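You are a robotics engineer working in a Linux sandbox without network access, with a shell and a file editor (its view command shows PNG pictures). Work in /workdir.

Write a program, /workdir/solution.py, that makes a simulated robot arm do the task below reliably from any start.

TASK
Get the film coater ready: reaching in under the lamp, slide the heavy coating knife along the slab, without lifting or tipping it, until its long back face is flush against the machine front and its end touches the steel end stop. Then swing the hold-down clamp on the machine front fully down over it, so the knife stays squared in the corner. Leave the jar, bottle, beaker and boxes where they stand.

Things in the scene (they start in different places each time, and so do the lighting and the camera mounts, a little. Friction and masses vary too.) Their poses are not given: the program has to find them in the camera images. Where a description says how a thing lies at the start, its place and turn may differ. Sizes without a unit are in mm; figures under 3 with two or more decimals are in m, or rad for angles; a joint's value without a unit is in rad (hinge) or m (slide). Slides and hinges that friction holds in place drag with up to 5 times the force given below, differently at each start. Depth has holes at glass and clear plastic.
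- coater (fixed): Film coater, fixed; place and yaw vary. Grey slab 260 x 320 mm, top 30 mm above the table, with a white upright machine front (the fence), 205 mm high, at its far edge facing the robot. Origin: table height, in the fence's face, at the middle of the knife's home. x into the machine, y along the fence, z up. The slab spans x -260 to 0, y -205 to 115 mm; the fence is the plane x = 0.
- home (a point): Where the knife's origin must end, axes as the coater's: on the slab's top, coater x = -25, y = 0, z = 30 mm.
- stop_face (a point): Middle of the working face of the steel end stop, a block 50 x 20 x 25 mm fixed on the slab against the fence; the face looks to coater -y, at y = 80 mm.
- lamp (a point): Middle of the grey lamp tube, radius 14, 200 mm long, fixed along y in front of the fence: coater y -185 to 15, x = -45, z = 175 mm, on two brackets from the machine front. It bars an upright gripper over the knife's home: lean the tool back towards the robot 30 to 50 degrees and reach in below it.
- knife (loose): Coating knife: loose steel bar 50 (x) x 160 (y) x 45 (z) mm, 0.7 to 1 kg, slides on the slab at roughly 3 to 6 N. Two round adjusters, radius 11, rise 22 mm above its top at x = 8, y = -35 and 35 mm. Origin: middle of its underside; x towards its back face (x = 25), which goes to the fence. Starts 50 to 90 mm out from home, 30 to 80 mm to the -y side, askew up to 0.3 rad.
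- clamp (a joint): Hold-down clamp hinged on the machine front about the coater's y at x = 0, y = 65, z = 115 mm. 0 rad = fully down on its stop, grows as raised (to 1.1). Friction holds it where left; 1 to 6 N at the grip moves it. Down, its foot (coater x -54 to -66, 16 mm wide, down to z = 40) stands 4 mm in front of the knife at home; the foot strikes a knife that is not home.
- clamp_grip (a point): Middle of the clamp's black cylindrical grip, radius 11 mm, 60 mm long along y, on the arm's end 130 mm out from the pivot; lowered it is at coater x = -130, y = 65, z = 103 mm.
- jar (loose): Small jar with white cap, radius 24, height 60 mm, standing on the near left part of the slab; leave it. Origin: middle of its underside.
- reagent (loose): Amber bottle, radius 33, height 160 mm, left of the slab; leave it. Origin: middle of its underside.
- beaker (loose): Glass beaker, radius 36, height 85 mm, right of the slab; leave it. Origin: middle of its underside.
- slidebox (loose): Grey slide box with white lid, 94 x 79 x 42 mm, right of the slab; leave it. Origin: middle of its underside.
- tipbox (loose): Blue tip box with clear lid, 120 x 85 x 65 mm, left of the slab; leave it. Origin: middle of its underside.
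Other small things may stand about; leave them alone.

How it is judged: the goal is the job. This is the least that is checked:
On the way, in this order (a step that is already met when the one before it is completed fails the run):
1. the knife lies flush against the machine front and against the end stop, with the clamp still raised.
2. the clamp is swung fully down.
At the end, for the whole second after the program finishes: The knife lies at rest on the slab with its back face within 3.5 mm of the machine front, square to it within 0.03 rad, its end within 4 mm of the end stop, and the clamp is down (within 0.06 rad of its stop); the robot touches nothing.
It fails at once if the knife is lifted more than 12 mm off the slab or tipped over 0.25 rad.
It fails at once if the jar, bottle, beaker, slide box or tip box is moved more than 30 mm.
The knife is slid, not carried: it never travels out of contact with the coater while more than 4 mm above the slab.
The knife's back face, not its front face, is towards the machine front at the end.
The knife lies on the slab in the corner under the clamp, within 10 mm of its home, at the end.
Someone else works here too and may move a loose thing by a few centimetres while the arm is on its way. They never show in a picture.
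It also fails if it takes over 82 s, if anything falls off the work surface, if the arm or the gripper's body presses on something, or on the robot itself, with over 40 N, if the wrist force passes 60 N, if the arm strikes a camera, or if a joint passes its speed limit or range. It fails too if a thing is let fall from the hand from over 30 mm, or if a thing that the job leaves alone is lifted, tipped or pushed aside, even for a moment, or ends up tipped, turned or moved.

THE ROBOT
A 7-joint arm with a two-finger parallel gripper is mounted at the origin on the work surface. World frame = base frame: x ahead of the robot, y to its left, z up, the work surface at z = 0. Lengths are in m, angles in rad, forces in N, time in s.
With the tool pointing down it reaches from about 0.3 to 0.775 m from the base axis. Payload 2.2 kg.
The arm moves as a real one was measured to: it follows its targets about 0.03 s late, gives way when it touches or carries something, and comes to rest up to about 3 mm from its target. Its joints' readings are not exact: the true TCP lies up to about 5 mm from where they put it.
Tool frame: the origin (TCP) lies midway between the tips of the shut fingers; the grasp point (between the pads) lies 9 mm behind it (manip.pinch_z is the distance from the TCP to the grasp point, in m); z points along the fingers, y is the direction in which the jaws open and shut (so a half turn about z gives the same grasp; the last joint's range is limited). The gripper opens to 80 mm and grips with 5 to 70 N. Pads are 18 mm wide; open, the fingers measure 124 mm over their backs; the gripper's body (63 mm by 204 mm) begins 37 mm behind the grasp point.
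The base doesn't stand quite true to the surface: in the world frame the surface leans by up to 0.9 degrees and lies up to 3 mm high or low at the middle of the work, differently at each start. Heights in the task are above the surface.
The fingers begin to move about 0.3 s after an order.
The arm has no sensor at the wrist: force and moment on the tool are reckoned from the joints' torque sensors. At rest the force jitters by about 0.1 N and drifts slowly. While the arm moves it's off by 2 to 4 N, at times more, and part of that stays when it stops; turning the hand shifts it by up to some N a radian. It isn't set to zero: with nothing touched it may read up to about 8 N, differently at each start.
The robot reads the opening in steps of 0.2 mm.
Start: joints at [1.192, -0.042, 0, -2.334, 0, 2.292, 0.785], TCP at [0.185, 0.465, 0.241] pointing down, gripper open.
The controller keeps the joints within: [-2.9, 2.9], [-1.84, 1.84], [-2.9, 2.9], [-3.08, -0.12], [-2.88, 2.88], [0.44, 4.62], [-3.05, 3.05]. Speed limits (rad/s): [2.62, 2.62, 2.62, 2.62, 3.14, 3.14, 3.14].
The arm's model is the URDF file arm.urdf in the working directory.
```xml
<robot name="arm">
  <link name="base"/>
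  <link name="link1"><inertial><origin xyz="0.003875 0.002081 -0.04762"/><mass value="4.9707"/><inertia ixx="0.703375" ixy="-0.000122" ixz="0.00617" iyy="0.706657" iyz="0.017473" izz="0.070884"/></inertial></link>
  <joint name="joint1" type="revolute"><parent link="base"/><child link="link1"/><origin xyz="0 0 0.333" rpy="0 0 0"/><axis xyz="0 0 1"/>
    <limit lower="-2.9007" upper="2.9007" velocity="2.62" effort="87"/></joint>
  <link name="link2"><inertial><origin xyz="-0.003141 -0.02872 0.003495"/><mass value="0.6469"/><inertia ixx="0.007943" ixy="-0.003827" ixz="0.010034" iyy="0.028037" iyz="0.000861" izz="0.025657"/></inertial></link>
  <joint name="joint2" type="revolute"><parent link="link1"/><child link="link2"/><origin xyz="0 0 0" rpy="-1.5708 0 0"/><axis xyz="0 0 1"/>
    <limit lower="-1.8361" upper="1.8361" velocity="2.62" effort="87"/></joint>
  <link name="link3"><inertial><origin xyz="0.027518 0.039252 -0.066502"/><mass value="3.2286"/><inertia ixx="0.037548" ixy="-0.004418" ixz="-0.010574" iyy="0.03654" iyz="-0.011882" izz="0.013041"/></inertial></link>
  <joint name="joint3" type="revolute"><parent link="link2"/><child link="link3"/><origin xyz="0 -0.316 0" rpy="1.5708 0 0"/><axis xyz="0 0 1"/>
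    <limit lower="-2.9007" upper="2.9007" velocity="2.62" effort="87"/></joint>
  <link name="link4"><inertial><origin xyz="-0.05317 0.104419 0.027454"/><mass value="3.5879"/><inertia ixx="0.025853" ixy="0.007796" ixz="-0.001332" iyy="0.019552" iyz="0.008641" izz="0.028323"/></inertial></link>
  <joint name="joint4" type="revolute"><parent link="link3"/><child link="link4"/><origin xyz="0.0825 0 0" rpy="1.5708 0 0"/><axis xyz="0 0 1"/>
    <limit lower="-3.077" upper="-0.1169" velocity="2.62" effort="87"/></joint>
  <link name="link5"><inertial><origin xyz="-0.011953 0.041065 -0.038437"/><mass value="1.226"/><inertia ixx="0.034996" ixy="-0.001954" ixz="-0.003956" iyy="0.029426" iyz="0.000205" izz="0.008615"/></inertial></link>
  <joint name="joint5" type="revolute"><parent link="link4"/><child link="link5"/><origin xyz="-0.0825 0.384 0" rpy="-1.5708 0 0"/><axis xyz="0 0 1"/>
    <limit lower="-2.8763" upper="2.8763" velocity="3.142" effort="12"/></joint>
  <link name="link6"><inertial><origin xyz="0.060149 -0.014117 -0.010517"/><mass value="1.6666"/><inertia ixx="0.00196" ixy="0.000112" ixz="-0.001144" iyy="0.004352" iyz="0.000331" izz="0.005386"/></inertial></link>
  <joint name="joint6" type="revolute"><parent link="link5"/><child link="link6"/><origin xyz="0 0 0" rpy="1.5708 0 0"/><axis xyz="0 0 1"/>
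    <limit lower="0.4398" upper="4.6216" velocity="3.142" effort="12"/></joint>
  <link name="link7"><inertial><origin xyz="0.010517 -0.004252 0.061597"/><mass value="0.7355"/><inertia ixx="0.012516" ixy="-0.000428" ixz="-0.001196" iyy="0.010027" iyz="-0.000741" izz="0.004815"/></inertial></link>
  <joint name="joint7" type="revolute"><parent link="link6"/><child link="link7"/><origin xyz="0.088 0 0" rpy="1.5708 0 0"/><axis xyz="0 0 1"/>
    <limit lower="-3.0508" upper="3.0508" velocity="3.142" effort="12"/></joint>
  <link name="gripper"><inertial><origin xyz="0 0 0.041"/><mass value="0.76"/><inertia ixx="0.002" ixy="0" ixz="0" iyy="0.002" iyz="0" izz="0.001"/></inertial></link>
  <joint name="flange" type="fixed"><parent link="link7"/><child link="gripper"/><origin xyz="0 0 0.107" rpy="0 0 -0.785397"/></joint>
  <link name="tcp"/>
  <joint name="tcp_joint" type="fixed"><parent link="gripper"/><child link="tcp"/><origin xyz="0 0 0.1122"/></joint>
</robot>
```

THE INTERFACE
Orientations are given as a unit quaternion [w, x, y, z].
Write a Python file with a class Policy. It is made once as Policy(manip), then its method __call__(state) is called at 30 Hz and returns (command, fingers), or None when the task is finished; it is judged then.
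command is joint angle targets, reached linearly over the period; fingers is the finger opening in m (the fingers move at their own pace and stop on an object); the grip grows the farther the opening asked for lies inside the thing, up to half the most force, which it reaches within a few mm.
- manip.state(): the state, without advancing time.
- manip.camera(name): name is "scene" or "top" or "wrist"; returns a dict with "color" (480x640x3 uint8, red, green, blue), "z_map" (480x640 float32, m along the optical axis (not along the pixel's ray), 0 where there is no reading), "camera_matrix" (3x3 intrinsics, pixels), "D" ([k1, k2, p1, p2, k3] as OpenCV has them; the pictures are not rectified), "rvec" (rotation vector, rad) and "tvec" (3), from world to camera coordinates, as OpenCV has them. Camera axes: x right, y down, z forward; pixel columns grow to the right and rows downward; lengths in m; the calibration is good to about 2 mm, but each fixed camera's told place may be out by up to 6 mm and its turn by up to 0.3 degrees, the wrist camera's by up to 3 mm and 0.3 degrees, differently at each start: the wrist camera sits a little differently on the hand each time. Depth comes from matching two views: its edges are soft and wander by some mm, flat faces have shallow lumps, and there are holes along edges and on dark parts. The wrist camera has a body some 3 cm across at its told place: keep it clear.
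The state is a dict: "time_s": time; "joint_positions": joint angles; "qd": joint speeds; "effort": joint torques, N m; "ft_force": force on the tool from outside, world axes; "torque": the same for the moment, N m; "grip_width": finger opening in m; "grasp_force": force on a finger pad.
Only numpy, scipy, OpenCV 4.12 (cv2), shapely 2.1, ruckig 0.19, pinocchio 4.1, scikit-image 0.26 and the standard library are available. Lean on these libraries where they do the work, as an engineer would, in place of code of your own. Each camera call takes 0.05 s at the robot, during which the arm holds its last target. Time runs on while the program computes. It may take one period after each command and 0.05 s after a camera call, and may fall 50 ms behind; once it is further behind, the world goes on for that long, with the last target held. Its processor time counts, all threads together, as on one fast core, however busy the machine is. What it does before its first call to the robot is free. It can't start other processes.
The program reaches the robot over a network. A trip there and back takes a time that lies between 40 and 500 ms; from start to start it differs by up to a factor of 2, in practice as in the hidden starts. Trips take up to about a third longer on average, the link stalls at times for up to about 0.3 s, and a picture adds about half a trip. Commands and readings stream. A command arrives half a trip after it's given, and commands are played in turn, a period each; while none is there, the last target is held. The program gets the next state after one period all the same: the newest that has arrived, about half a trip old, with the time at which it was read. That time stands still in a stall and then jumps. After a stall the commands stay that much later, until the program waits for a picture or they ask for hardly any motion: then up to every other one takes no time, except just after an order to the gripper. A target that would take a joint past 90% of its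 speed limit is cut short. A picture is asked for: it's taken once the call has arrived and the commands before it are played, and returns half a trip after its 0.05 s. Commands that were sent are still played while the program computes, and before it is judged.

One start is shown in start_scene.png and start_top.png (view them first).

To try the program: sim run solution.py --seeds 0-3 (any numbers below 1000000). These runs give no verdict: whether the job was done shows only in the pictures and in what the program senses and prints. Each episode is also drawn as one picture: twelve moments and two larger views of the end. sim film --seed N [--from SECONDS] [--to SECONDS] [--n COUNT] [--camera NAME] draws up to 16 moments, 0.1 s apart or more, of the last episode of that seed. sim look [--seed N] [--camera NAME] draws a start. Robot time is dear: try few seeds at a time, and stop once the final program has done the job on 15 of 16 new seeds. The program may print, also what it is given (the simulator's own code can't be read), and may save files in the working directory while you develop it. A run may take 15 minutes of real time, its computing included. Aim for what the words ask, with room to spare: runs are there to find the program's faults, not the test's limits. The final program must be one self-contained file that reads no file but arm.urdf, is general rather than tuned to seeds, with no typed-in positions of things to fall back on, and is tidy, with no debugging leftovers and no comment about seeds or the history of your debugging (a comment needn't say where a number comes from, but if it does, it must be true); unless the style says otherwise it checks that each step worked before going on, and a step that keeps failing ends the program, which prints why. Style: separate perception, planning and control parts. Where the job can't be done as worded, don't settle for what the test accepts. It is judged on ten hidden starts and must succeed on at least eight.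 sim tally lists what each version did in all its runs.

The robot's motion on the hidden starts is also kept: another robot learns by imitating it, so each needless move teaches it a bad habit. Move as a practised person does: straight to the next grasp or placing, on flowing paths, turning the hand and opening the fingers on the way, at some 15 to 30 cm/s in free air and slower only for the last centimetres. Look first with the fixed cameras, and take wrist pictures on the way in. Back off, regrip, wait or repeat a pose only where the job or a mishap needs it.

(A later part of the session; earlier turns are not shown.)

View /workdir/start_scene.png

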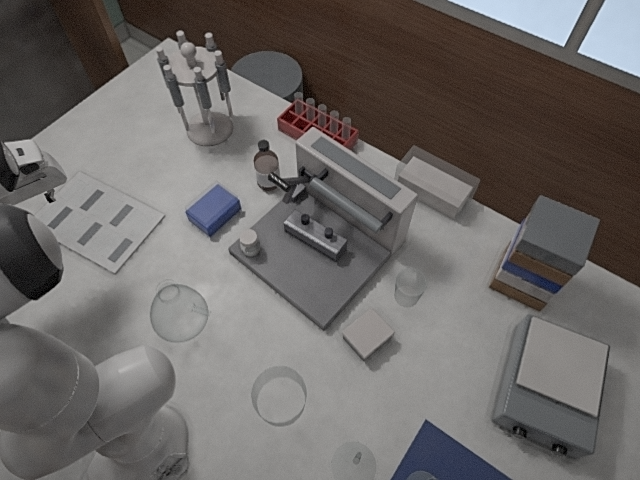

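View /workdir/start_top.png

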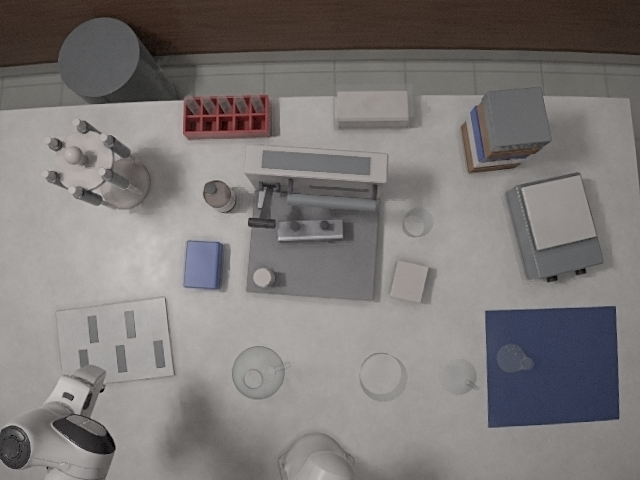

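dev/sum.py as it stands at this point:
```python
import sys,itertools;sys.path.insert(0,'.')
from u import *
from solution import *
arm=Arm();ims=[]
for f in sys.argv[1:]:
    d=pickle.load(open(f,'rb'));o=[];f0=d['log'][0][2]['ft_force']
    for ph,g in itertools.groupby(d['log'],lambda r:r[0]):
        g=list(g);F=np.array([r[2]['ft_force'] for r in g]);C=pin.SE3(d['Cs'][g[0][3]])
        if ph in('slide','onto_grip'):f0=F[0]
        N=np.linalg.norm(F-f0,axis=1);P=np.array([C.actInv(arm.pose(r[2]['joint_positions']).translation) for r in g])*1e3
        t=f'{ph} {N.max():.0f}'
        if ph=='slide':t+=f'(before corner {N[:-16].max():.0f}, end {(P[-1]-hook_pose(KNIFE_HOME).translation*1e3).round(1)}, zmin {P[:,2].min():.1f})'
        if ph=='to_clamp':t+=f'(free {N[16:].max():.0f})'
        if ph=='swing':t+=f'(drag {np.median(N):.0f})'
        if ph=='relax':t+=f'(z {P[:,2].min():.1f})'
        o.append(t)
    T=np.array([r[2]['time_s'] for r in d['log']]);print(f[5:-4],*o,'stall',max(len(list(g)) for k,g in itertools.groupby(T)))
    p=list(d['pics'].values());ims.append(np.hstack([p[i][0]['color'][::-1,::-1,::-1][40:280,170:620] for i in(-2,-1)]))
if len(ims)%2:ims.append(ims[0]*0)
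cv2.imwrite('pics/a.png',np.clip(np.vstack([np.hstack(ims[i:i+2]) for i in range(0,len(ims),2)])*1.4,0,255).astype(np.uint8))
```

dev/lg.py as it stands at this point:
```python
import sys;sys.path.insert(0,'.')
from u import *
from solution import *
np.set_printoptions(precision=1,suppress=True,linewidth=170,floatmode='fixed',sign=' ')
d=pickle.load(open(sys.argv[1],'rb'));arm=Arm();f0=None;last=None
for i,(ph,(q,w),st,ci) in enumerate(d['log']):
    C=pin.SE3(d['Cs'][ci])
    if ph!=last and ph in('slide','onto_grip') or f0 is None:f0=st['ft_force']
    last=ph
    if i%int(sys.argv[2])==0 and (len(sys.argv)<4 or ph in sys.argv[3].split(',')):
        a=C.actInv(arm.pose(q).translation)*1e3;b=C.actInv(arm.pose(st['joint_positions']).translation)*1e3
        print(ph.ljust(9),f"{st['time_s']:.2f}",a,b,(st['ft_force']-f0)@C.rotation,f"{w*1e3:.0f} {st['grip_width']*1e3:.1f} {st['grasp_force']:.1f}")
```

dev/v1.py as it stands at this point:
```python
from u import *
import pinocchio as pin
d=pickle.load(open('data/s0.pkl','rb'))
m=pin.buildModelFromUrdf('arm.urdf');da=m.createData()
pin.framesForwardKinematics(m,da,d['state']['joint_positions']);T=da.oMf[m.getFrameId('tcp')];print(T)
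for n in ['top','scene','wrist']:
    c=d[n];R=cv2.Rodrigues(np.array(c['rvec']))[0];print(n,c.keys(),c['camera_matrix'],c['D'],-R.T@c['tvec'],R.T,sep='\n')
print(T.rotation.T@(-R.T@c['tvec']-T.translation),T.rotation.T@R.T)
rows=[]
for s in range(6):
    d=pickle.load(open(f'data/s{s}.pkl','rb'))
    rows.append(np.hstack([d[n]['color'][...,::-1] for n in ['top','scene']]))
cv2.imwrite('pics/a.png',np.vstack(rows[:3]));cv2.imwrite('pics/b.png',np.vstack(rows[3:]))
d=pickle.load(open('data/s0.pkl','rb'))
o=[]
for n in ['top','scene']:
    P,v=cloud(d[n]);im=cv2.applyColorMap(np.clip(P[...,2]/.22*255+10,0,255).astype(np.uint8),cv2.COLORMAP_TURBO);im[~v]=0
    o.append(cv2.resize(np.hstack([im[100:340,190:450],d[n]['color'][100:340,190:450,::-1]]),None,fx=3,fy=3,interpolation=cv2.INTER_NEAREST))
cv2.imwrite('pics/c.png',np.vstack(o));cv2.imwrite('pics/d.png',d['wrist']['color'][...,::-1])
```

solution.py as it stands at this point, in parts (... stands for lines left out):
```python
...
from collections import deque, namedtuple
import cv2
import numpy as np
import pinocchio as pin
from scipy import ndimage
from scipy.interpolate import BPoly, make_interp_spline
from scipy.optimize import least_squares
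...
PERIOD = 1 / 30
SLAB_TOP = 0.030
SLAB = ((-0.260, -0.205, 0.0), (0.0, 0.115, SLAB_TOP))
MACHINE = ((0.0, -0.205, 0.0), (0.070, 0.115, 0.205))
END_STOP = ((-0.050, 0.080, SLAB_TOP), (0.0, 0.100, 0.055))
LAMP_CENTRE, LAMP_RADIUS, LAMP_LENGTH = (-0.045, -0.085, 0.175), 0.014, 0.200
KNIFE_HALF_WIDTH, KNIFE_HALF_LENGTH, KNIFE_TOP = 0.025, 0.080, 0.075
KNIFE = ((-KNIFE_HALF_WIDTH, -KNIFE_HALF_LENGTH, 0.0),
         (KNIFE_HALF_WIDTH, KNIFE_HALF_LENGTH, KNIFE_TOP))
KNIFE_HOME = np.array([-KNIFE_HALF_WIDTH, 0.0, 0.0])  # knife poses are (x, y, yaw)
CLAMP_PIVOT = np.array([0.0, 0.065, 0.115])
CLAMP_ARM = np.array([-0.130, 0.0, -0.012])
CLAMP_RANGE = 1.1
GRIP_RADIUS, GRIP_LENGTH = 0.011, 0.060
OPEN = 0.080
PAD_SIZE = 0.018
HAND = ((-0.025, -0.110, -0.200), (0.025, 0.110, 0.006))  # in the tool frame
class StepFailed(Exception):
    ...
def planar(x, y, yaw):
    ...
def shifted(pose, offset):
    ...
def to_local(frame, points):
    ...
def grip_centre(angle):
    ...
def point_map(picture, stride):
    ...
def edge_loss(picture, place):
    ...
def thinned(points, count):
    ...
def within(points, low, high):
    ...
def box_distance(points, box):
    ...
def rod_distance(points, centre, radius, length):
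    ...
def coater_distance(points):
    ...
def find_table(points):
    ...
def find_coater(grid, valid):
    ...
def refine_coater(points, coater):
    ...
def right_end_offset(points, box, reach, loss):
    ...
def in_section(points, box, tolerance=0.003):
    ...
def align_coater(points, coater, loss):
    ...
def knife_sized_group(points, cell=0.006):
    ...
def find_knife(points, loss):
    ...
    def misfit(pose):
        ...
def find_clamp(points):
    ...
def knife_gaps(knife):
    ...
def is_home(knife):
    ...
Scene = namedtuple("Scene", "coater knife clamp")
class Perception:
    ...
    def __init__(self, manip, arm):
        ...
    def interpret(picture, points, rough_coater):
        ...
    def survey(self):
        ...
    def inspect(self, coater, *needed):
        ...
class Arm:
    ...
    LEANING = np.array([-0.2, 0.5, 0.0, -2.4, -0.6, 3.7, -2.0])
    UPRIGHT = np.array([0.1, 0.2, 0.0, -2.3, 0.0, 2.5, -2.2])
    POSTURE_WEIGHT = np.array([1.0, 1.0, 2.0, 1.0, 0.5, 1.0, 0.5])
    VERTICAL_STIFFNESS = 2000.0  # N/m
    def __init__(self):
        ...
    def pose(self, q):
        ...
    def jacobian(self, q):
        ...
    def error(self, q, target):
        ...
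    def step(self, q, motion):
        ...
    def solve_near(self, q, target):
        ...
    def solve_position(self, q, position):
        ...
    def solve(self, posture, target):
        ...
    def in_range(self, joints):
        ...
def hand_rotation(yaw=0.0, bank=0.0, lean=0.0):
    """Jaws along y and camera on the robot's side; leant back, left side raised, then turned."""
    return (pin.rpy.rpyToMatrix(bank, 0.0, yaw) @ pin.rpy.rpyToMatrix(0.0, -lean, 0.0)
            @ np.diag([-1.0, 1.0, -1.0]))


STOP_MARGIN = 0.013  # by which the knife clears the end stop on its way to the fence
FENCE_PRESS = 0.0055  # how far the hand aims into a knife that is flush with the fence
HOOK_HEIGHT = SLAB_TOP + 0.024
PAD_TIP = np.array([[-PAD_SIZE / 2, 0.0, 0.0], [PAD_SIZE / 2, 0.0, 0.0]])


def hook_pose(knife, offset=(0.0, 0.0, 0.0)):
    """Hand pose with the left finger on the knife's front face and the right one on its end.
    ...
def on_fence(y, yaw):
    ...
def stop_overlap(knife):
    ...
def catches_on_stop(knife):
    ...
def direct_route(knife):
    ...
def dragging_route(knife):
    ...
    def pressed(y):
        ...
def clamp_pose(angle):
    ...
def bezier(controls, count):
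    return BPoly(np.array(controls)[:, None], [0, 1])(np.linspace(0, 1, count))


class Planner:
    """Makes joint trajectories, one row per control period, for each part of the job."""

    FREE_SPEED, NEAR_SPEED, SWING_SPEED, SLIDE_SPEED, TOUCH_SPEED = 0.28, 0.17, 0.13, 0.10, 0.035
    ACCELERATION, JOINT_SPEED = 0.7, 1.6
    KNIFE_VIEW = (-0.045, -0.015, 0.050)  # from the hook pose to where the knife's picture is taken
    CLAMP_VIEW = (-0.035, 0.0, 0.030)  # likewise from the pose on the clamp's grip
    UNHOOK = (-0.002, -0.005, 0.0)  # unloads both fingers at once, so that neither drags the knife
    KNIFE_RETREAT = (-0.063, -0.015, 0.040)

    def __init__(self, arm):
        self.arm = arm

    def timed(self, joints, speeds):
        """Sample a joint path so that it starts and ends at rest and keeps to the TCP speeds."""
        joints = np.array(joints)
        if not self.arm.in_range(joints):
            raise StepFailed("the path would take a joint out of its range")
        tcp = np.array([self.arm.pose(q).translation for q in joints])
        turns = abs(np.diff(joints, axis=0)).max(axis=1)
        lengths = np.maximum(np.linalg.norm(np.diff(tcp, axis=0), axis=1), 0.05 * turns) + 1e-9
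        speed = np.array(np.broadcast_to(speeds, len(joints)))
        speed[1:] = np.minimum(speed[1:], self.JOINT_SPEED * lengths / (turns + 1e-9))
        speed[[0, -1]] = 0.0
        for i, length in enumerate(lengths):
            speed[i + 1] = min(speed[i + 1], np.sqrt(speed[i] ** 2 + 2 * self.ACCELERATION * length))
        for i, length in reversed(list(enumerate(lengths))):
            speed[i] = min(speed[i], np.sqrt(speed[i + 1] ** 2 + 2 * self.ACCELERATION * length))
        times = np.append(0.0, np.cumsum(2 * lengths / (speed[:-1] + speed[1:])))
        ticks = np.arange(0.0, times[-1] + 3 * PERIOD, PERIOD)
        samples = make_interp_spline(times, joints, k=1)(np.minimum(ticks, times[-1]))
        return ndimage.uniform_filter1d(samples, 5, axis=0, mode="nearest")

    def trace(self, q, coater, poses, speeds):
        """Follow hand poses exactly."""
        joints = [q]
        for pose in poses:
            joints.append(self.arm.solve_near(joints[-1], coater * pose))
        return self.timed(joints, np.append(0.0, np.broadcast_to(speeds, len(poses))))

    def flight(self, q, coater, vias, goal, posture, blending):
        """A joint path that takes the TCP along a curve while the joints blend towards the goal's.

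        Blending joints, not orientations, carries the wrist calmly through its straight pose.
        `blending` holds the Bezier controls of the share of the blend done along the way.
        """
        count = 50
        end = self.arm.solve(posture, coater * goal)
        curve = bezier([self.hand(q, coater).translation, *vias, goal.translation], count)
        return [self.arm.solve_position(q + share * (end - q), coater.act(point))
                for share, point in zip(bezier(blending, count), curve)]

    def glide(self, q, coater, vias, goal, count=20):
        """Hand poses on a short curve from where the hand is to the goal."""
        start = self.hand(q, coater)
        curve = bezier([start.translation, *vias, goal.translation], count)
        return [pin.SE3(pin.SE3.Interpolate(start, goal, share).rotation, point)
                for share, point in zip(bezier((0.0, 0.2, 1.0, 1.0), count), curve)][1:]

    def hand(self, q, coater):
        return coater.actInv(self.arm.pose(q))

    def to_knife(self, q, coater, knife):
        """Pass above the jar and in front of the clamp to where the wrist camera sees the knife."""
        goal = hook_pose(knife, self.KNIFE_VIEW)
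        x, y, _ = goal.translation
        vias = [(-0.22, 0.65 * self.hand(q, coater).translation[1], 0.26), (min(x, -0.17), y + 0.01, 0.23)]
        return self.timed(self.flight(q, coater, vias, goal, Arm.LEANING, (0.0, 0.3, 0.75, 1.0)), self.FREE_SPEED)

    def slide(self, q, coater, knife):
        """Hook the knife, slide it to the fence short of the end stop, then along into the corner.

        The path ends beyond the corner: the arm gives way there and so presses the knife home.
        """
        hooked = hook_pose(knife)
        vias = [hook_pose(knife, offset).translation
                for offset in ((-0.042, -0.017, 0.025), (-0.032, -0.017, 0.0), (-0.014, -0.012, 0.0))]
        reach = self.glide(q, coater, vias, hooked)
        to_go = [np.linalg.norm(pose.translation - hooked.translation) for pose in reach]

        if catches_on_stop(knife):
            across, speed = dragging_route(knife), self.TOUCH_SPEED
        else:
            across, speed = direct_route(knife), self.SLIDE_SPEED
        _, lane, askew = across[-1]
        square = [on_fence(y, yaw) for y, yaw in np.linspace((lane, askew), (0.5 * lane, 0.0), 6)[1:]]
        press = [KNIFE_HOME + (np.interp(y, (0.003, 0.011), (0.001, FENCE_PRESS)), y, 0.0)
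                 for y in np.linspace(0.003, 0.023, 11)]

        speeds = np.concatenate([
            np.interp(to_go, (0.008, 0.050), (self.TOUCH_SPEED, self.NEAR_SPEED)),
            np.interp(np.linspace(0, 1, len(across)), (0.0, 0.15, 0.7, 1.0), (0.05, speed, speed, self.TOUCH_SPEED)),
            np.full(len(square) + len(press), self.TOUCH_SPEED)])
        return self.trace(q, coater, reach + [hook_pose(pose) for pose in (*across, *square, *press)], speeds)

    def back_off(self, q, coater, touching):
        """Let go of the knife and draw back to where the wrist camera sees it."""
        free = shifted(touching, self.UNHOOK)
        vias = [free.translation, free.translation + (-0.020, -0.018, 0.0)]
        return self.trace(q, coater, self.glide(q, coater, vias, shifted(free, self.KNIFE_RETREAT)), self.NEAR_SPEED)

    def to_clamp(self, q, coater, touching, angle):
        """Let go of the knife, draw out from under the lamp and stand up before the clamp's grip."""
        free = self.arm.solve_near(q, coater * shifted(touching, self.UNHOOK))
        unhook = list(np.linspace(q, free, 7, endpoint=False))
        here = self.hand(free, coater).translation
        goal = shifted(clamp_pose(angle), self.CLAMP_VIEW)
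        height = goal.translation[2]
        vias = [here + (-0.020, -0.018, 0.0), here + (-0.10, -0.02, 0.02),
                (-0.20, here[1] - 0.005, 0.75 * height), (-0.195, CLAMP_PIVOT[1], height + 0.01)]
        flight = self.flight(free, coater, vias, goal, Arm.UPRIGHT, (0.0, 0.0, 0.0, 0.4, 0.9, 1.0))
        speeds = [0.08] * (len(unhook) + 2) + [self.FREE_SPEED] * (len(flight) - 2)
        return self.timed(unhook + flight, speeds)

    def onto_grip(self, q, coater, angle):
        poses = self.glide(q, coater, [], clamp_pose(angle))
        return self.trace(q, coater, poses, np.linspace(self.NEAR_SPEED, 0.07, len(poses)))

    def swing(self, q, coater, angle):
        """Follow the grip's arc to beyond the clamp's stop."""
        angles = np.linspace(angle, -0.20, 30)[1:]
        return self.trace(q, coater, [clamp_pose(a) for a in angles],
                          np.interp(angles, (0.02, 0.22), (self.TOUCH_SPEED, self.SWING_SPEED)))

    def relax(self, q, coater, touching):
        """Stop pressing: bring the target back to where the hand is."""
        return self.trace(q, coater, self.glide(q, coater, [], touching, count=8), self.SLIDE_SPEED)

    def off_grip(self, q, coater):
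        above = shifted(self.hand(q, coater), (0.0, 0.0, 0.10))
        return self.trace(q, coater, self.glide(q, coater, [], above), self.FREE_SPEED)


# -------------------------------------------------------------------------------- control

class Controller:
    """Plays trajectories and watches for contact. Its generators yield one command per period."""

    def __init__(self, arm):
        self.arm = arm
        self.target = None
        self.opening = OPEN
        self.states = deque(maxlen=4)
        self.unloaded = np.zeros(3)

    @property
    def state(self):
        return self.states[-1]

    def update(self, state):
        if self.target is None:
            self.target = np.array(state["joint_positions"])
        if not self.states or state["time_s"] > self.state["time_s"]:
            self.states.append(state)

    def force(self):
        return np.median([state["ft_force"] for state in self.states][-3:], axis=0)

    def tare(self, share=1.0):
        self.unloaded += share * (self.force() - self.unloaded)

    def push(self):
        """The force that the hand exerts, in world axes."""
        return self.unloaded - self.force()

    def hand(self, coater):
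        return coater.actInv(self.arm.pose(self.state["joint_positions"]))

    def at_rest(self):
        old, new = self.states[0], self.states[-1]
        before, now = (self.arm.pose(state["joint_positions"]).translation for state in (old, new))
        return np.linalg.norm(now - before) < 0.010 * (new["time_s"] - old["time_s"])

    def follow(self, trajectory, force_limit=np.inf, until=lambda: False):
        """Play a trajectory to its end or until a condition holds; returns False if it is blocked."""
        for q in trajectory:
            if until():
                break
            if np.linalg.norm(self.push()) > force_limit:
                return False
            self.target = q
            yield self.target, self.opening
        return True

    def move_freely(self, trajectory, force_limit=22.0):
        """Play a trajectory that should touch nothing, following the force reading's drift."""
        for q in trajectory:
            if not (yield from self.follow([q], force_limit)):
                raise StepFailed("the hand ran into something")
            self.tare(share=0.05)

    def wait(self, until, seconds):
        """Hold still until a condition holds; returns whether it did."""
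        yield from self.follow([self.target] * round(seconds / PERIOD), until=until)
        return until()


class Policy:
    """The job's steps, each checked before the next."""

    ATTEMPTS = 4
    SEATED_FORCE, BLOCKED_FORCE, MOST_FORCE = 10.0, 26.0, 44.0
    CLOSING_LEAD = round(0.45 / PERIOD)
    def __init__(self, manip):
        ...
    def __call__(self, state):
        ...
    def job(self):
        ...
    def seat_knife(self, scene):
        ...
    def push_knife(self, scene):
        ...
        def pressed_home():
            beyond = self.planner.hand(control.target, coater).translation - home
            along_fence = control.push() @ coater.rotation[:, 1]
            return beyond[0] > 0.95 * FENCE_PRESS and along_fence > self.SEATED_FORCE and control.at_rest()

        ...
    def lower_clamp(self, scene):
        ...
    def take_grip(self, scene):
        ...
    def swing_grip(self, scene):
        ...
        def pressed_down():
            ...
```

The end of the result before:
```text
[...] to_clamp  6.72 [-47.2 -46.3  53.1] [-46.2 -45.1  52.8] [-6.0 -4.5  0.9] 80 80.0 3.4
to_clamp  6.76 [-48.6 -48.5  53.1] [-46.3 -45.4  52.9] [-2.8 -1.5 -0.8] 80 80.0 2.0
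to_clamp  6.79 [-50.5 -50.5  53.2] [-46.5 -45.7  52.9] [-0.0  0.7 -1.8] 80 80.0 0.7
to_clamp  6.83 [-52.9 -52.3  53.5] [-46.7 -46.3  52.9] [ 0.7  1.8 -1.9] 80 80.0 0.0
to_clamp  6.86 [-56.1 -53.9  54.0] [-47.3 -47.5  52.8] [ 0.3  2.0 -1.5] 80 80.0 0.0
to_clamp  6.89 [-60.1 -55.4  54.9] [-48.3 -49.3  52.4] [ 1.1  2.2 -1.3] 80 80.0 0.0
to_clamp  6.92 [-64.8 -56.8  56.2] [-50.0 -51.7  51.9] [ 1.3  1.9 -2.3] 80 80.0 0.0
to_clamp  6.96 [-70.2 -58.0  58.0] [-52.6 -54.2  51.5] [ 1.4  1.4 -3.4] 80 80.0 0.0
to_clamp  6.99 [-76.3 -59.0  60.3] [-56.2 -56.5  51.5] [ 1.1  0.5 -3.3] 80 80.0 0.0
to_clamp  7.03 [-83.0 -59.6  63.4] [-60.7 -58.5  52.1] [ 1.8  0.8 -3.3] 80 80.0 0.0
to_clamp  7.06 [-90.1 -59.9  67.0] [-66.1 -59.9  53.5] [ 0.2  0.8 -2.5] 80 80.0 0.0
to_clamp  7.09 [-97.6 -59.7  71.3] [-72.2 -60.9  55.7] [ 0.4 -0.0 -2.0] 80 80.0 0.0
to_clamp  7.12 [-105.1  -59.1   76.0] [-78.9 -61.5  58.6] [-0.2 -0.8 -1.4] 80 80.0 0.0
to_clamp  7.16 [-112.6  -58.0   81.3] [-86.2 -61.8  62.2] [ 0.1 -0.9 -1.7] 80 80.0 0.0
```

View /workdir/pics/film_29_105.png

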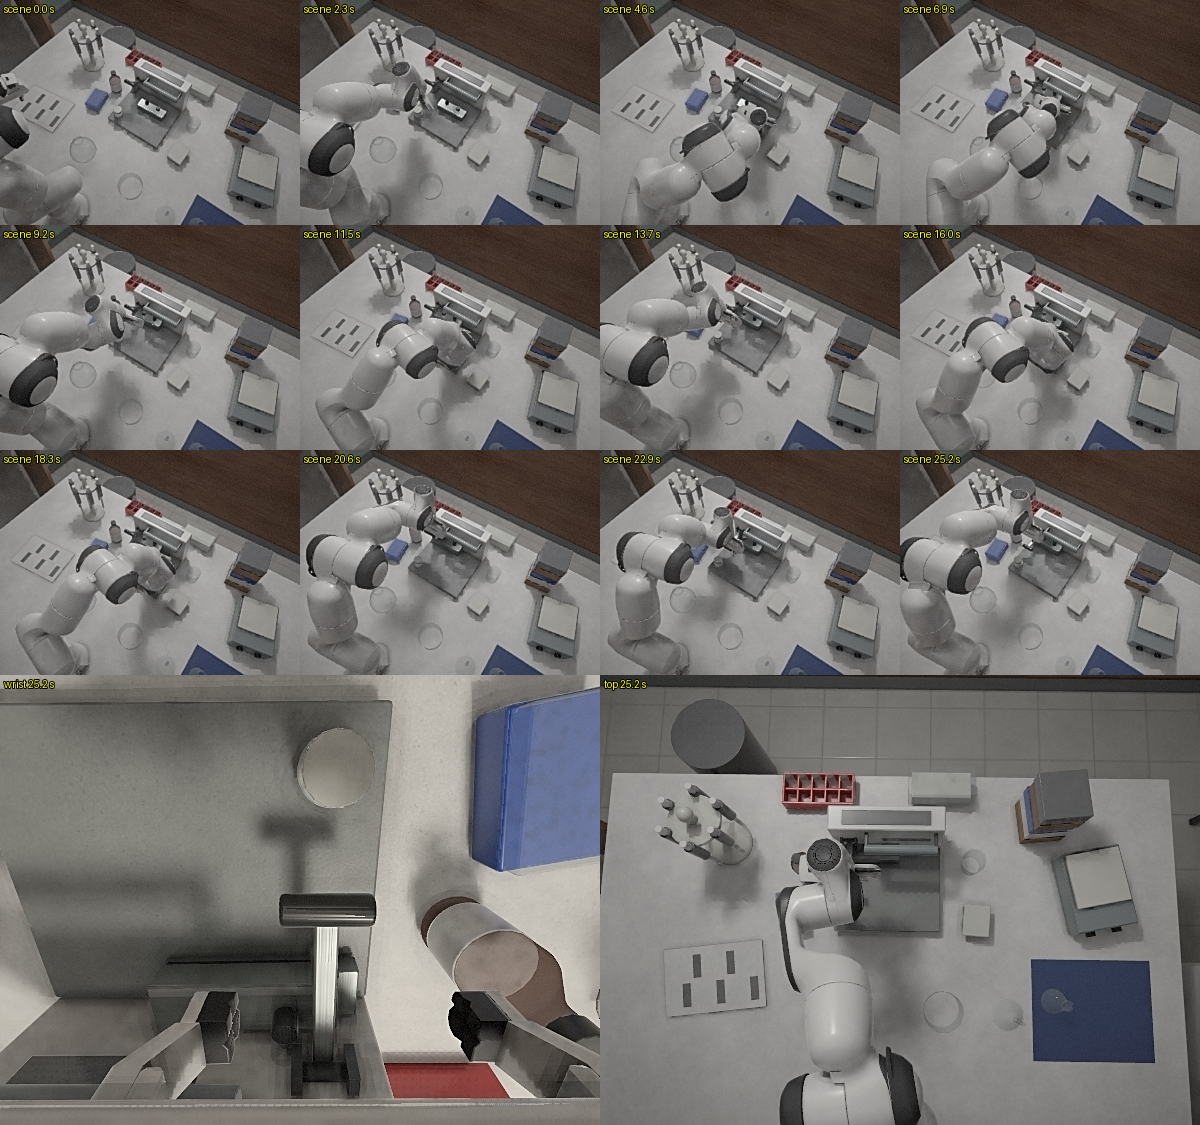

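```bash
cd /workdir; python3 - <<'E'
s=open('solution.py').read()
def rep(a,b):
    global s
    assert s.count(a)==1,a
    s=s.replace(a,b)
a=s.index("        square = [");b=s.index("\n        speeds = np.concatenate")
s=s[:a]+'''        square = [on_fence(y, yaw) + (into, 0.0, 0.0)
                  for y, yaw, into in np.linspace((lane, askew, 0.0), (0.6 * lane, 0.0, FENCE_PRESS), 7)[1:]]
        along = [KNIFE_HOME + (FENCE_PRESS, y, 0.0) for y in np.linspace(0.6 * lane, 0.024, 12)[1:]]
'''+s[b:]
rep("len(square) + len(press)","len(square) + len(along)")
rep("*square, *press)","*square, *along)")
rep('''        """Hook the knife, slide it to the fence short of the end stop, then along into the corner.

        The path ends beyond the corner: the arm gives way there and so presses the knife home.
''','''        """Hook the knife, press it flush with the fence, then slide it along into the corner.

        Flush comes first, as friction on the end stop would hold the knife askew. The path
        runs beyond the fence and the stop: the arm gives way and so presses the knife on them.
''')
rep("FENCE_PRESS = 0.0055","FENCE_PRESS = 0.0065")
rep("beyond[0] > 0.95 * FENCE_PRESS and","beyond[1] > 0.009 and")
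rep("10.0, 26.0, 44.0","10.0, 28.0, 44.0")
open('solution.py','w').write(s)
E
cat solution.py dev/tail.py > dev/logged.py; sim run dev/logged.py --seeds 105,2,7; python3 dev/sum.py $(ls -t data/r*.pkl | head -3); python3 dev/lg.py data/r34138.pkl 2 slide | tail -20
```

```text
seed 105: ran (13.88 s, 0.1 s of it while the program computed)
  peaks (forces smoothed over 0.04 s; joint_speed as a share of its limit): {'wrist_N': 21.35, 'joint_speed': 0.55}
  printed:
    0.14 [0.7159 0.0557 0.002 ] -0.001 [-0.0985 -0.0752  0.0413] 0.775
    3.42 [0.7065 0.0525 0.0022] 0.01 [-0.099  -0.0711  0.0241] None
    8.44 [ 0.7044  0.0553 -0.0008] 0.012 [-0.0247 -0.0004  0.0011] 0.79
    12.57 [ 0.7047  0.0551 -0.0007] 0.011 [-0.0247  0.      0.0025] -0.0
    Done: knife -0.1 mm from the fence and -0.0 mm from the end stop, clamp at -0.000 rad.
    log 34138
seed 2: ran (13.24 s, 0.05 s of it while the program computed)
  peaks (forces smoothed over 0.04 s; joint_speed as a share of its limit): {'wrist_N': 23.41, 'joint_speed': 0.58}
  printed:
    0.14 [ 0.6958 -0.0278  0.0033] -0.121 [-0.0886 -0.0453 -0.2556] 0.665
    3.36 [ 0.6924 -0.0243 -0.0001] -0.118 [-0.0915 -0.046  -0.2674] None
    8.34 [ 0.6895 -0.0227 -0.0028] -0.119 [-0.0248  0.     -0.0004] 0.695
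    11.93 [ 0.6896 -0.0216 -0.0029] -0.12 [-0.0248 -0.0007  0.0009] -0.0
    Done: knife -0.1 mm from the fence and 0.7 mm from the end stop, clamp at -0.000 rad.
    log 69371
seed 7: ran (13.97 s, 0.1 s of it while the program computed)
  peaks (forces smoothed over 0.04 s; joint_speed as a share of its limit): {'wrist_N': 24.53, 'joint_speed': 0.56}
  printed:
    0.16 [ 0.6577  0.0071 -0.    ] -0.065 [-0.1023 -0.0386  0.2089] 0.875
    3.35 [0.6598 0.0085 0.0016] -0.077 [-0.1026 -0.0372  0.1908] None
    8.46 [0.6567 0.0126 0.0012] -0.074 [-0.0249  0.0003 -0.0022] 0.875
    12.58 [0.6566 0.012  0.0011] -0.074 [-0.0249  0.0009  0.002 ] -0.0
    Done: knife 0.0 mm from the fence and -0.9 mm from the end stop, clamp at -0.000 rad.
    log 50064
seed 2 drawn, picture: /workdir/pics/film_33_2.png
seed 7 drawn, picture: /workdir/pics/film_33_7.png
seed 105 drawn, picture: /workdir/pics/film_33_105.png
3 run
r69371 to_knife 4 slide 22(before corner 11, end [ 1.4 -0.8 -0.3], zmin 53.7) to_clamp 25(free 4) onto_grip 6 swing 17(drag 7) relax 23(z 92.7) off_grip 2 stall 1
r34138 to_knife 13 slide 15(before corner 5, end [ 4.1 -1.1 -0.9], zmin 53.1) to_clamp 17(free 8) onto_grip 9 swing 29(drag 9) relax 22(z 91.3) off_grip 4 stall 8
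r50064 to_knife 7 slide 17(before corner 10, end [ 2.   2.5 -1.8], zmin 52.0) to_clamp 21(free 5) onto_grip 4 swing 36(drag 9) relax 27(z 92.0) off_grip 4 stall 8
slide     5.19 [-71.9 -76.0  54.0] [-81.7 -82.9  54.2] [-0.7 -1.6 -0.3] 80 80.0 0.9
slide     5.25 [-66.9 -71.9  54.0] [-77.3 -79.5  54.2] [-1.3 -1.1 -0.7] 80 80.0 1.0
slide     5.33 [-62.4 -68.3  54.0] [-71.5 -74.9  54.2] [-1.1 -1.6 -0.7] 80 80.0 1.0
slide     5.39 [-58.4 -65.1  54.0] [-66.6 -70.9  54.0] [-2.0 -1.6  0.0] 80 80.0 1.0
slide     5.46 [-55.0 -62.4  54.0] [-62.2 -67.2  53.8] [-2.5 -1.0  0.2] 80 80.0 1.0
slide     5.53 [-52.2 -60.1  54.0] [-58.4 -64.1  53.8] [-1.7 -0.4 -0.7] 80 80.0 1.0
slide     5.59 [-49.7 -58.1  54.0] [-55.2 -61.6  53.9] [-1.9  0.3 -1.9] 80 80.0 0.9
slide     5.66 [-47.6 -56.4  54.0] [-52.6 -59.5  53.9] [-2.2  0.5 -1.9] 80 80.0 0.9
slide     5.72 [-45.7 -54.8  54.0] [-50.6 -58.0  53.9] [-2.1  0.9 -2.1] 80 80.0 0.9
slide     5.79 [-43.8 -53.4  54.0] [-48.3 -56.3  53.9] [-2.0  0.7 -1.7] 80 80.0 1.0
slide     5.86 [-42.0 -51.9  54.0] [-46.8 -55.1  53.7] [-3.0 -0.0 -0.9] 80 80.0 1.5
slide     5.92 [-40.8 -50.1  54.0] [-45.5 -53.9  53.6] [-4.9 -0.2 -0.8] 80 80.0 2.0
slide     5.99 [-40.4 -48.0  54.0] [-44.3 -52.7  53.6] [-5.5 -0.9 -1.6] 80 80.0 2.1
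slide     6.06 [-40.4 -45.7  54.0] [-43.2 -51.1  53.5] [-6.7 -1.4 -0.5] 80 80.0 3.1
slide     6.12 [-40.4 -43.4  54.0] [-42.8 -49.3  53.3] [-8.8 -2.5  2.0] 80 80.0 4.4
slide     6.19 [-40.4 -41.0  54.0] [-42.8 -47.5  53.3] [-8.6 -2.1  2.5] 80 80.0 4.7
slide     6.26 [-40.4 -38.7  54.0] [-42.8 -45.6  53.3] [-8.1 -3.1  1.7] 80 80.0 4.5
slide     6.33 [-40.4 -36.4  54.0] [-42.8 -44.4  53.2] [-9.3 -5.5  1.8] 80 80.2 5.8
slide     6.39 [-40.4 -34.0  54.0] [-42.8 -44.1  53.2] [-9.2 -8.5  1.6] 80 80.2 7.3
slide     6.46 [-40.4 -31.7  54.0] [-42.8 -43.9  53.1] [ -9.4 -11.2   2.1] 80 80.2 8.5
```

```bash
cd /workdir; sed -i 's/^FENCE_PRESS = 0.0065/FENCE_PRESS = 0.007/' solution.py; grep -n "FENCE_PRESS" solution.py; md5sum solution.py; sim run solution.py --seeds 200-207
```

```text
352:FENCE_PRESS = 0.007  # how far the hand aims into a knife that is flush with the fence
506:                  for y, yaw, into in np.linspace((lane, askew, 0.0), (0.6 * lane, 0.0, FENCE_PRESS), 7)[1:]]
507:        along = [KNIFE_HOME + (FENCE_PRESS, y, 0.0) for y in np.linspace(0.6 * lane, 0.024, 12)[1:]]
d63461802162872fb32a70aa06430c2d  solution.py
seed 200: ran (13.5 s)
  peaks (forces smoothed over 0.04 s; joint_speed as a share of its limit): {'wrist_N': 21.46, 'joint_speed': 0.54}
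  printed:
    Done: knife -0.2 mm from the fence and 0.4 mm from the end stop, clamp at -0.005 rad.
seed 201: ran (14.12 s)
  peaks (forces smoothed over 0.04 s; joint_speed as a share of its limit): {'wrist_N': 26.48, 'joint_speed': 0.61}
  printed:
    Done: knife -0.0 mm from the fence and 1.0 mm from the end stop, clamp at -0.000 rad.
seed 202: ran (14.25 s)
  peaks (forces smoothed over 0.04 s; joint_speed as a share of its limit): {'wrist_N': 29.79, 'joint_speed': 0.66}
  printed:
    Done: knife 0.1 mm from the fence and -0.4 mm from the end stop, clamp at -0.005 rad.
seed 203: ran (13.23 s, 0.06 s of it while the program computed)
  peaks (forces smoothed over 0.04 s; joint_speed as a share of its limit): {'wrist_N': 25.73, 'joint_speed': 0.55}
  printed:
    Done: knife -0.1 mm from the fence and 0.5 mm from the end stop, clamp at -0.000 rad.
seed 204: ran (13.77 s)
  peaks (forces smoothed over 0.04 s; joint_speed as a share of its limit): {'wrist_N': 23.9, 'joint_speed': 0.55}
  printed:
    Done: knife -0.1 mm from the fence and 0.3 mm from the end stop, clamp at -0.005 rad.
seed 205: ran (14.3 s)
  peaks (forces smoothed over 0.04 s; joint_speed as a share of its limit): {'wrist_N': 18.74, 'joint_speed': 0.56}
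  printed:
    Done: knife -0.2 mm from the fence and 0.0 mm from the end stop, clamp at -0.005 rad.
seed 206: ran (14.27 s)
  peaks (forces smoothed over 0.04 s; joint_speed as a share of its limit): {'wrist_N': 23.39, 'joint_speed': 0.59}
  printed:
    Done: knife -0.1 mm from the fence and 1.5 mm from the end stop, clamp at -0.005 rad.
seed 207: ran (13.08 s)
  peaks (forces smoothed over 0.04 s; joint_speed as a share of its limit): {'wrist_N': 15.27, 'joint_speed': 0.58}
  printed:
    Done: knife -0.5 mm from the fence and 0.8 mm from the end stop, clamp at -0.005 rad.
seed 200 drawn, picture: /workdir/pics/film_41_200.png
seed 201 drawn, picture: /workdir/pics/film_41_201.png
seed 202 drawn, picture: /workdir/pics/film_41_202.png
seed 203 drawn, picture: /workdir/pics/film_41_203.png
seed 204 drawn, picture: /workdir/pics/film_41_204.png
seed 205 drawn, picture: /workdir/pics/film_41_205.png
seed 206 drawn, picture: /workdir/pics/film_41_206.png
seed 207 drawn, picture: /workdir/pics/film_41_207.png
8 run
```

```bash
cd /workdir; sim run solution.py --seeds 208-215 | grep -v drawn; sim tally; python3 - <<'E'
import cv2,glob,numpy as np
W=[];T=[]
for s in range(200,216):
    im=cv2.imread(glob.glob(f'pics/film_*_{s}.png')[0])
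    w=np.clip(im[860:1100,60:510]*1.3,0,255).astype(np.uint8);t=cv2.resize(im[760:1050,700:1150],(450,290));cv2.putText(w,str(s),(5,22),0,.7,(0,0,255),2);W.append(np.vstack([w,t]))
cv2.imwrite('pics/a.png',np.vstack([np.hstack(W[i:i+4]) for i in range(0,16,4)]))
E
```

View /workdir/pics/a.png

```text
seed 208: ran (14.17 s)
  peaks (forces smoothed over 0.04 s; joint_speed as a share of its limit): {'wrist_N': 24.49, 'joint_speed': 0.65}
  printed:
    Done: knife 0.0 mm from the fence and 1.7 mm from the end stop, clamp at -0.000 rad.
seed 209: ran (13.85 s)
  peaks (forces smoothed over 0.04 s; joint_speed as a share of its limit): {'wrist_N': 25.47, 'joint_speed': 0.52}
  printed:
    Done: knife -0.1 mm from the fence and -0.6 mm from the end stop, clamp at -0.005 rad.
seed 210: ran (14.36 s)
  peaks (forces smoothed over 0.04 s; joint_speed as a share of its limit): {'wrist_N': 27.85, 'joint_speed': 0.59}
  printed:
    Done: knife -0.1 mm from the fence and 0.7 mm from the end stop, clamp at -0.000 rad.
seed 211: ran (14.39 s)
  peaks (forces smoothed over 0.04 s; joint_speed as a share of its limit): {'wrist_N': 24.3, 'joint_speed': 0.63}
  printed:
    Done: knife 0.0 mm from the fence and 0.0 mm from the end stop, clamp at -0.000 rad.
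seed 212: ran (14.37 s)
  peaks (forces smoothed over 0.04 s; joint_speed as a share of its limit): {'wrist_N': 28.41, 'joint_speed': 0.65}
  printed:
    Done: knife -0.1 mm from the fence and 0.4 mm from the end stop, clamp at -0.000 rad.
seed 213: ran (13.32 s)
  peaks (forces smoothed over 0.04 s; joint_speed as a share of its limit): {'wrist_N': 23.9, 'joint_speed': 0.54}
  printed:
    Done: knife 0.1 mm from the fence and -0.1 mm from the end stop, clamp at -0.000 rad.
seed 214: ran (13.48 s)
  peaks (forces smoothed over 0.04 s; joint_speed as a share of its limit): {'wrist_N': 21.5, 'joint_speed': 0.66}
  printed:
    Done: knife -0.2 mm from the fence and 0.2 mm from the end stop, clamp at -0.000 rad.
seed 215: ran (14.18 s)
  peaks (forces smoothed over 0.04 s; joint_speed as a share of its limit): {'wrist_N': 24.82, 'joint_speed': 0.66}
  printed:
    Done: knife -0.1 mm from the fence and 0.7 mm from the end stop, clamp at -0.005 rad.
8 run
version 1, dev/cap.py: 6 runs, on seeds 0-5; peak wrist force 0 N, highest fall 0 mm, largest shift of a thing to be left alone 0 mm
version 2, dev/explore.py: 2 runs, on seeds 0-1; peak wrist force 28 N, highest fall 0 mm, largest shift of a thing to be left alone 0 mm
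version 3, dev/logged.py: 2 runs, on seeds 0-1; peak wrist force 31 N, highest fall 0 mm, largest shift of a thing to be left alone 0 mm
version 4, dev/logged.py: 6 runs, on seeds 2-7; peak wrist force 33 N, highest fall 0 mm, largest shift of a thing to be left alone 0 mm
version 5, dev/faulty.py: 3 runs, on seeds 0-1,7; peak wrist force 37 N, highest fall 0 mm, largest shift of a thing to be left alone 0 mm
version 6, dev/faulty.py: 1 runs, on seeds 7; peak wrist force 40 N, highest fall 0 mm, largest shift of a thing to be left alone 0 mm
version 7, dev/faulty.py: 1 runs, on seeds 7; peak wrist force 29 N, highest fall 0 mm, largest shift of a thing to be left alone 0 mm
version 8, solution.py: 8 runs, on seeds 100-107; peak wrist force 30 N, highest fall 0 mm, largest shift of a thing to be left alone 0 mm
version 9, dev/logged.py: 1 runs, on seeds 105; peak wrist force 28 N, highest fall 0 mm, largest shift of a thing to be left alone 0 mm
version 10, dev/logged.py: 3 runs, on seeds 2,7,105; peak wrist force 24 N, highest fall 0 mm, largest shift of a thing to be left alone 0 mm
version 11, solution.py as it stands: 16 runs, on seeds 200-215; peak wrist force 30 N, highest fall 0 mm, largest shift of a thing to be left alone 0 mm
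```

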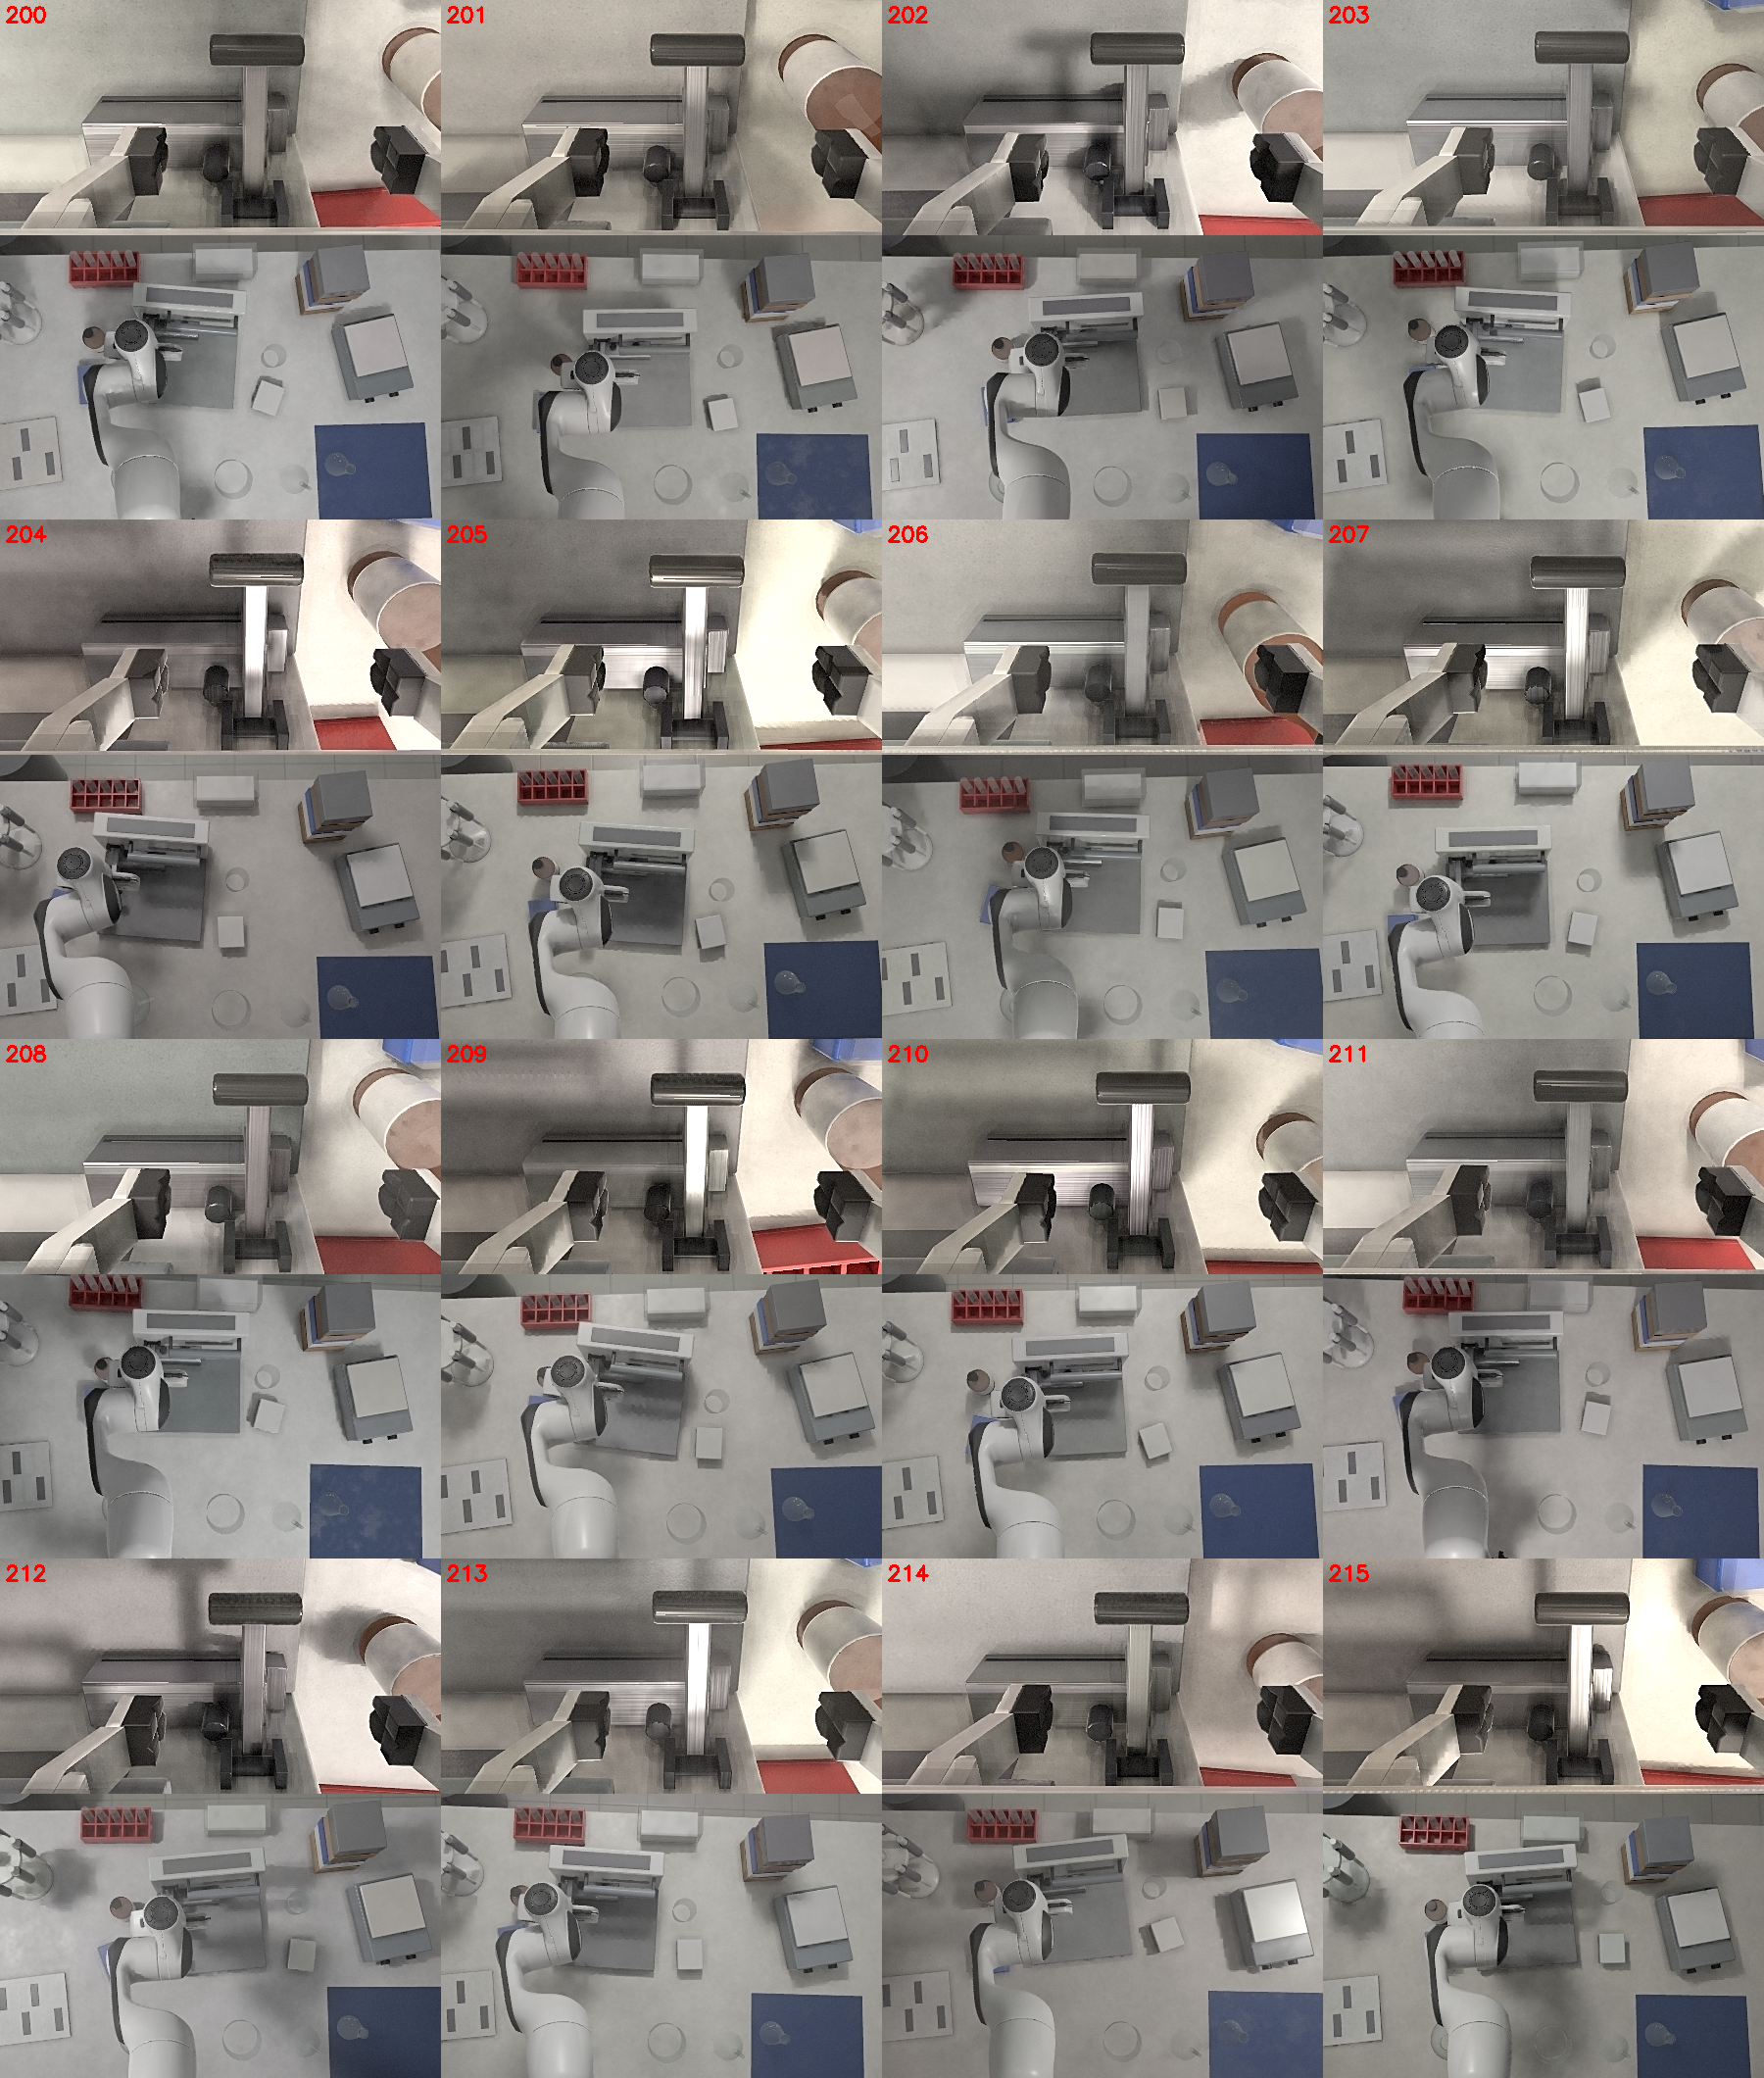

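```bash
cd /workdir; md5sum solution.py; sim tally | tail -1; grep -niE "seed|pickle|open\(|debug|todo" solution.py; grep -n "print(" solution.py
```

```text
d63461802162872fb32a70aa06430c2d  solution.py
version 11, solution.py as it stands: 16 runs, on seeds 200-215; peak wrist force 30 N, highest fall 0 mm, largest shift of a thing to be left alone 0 mm
636:            print(f"Stopped: {reason}.")
649:        print(f"Done: {outcome}.")
663:                print("The slide didn't end in the corner.")
671:            print("The knife isn't home.")
697:                print("The fingers missed the clamp's grip.")
706:            print(f"The clamp is still {scene.clamp:.2f} rad up.")
```

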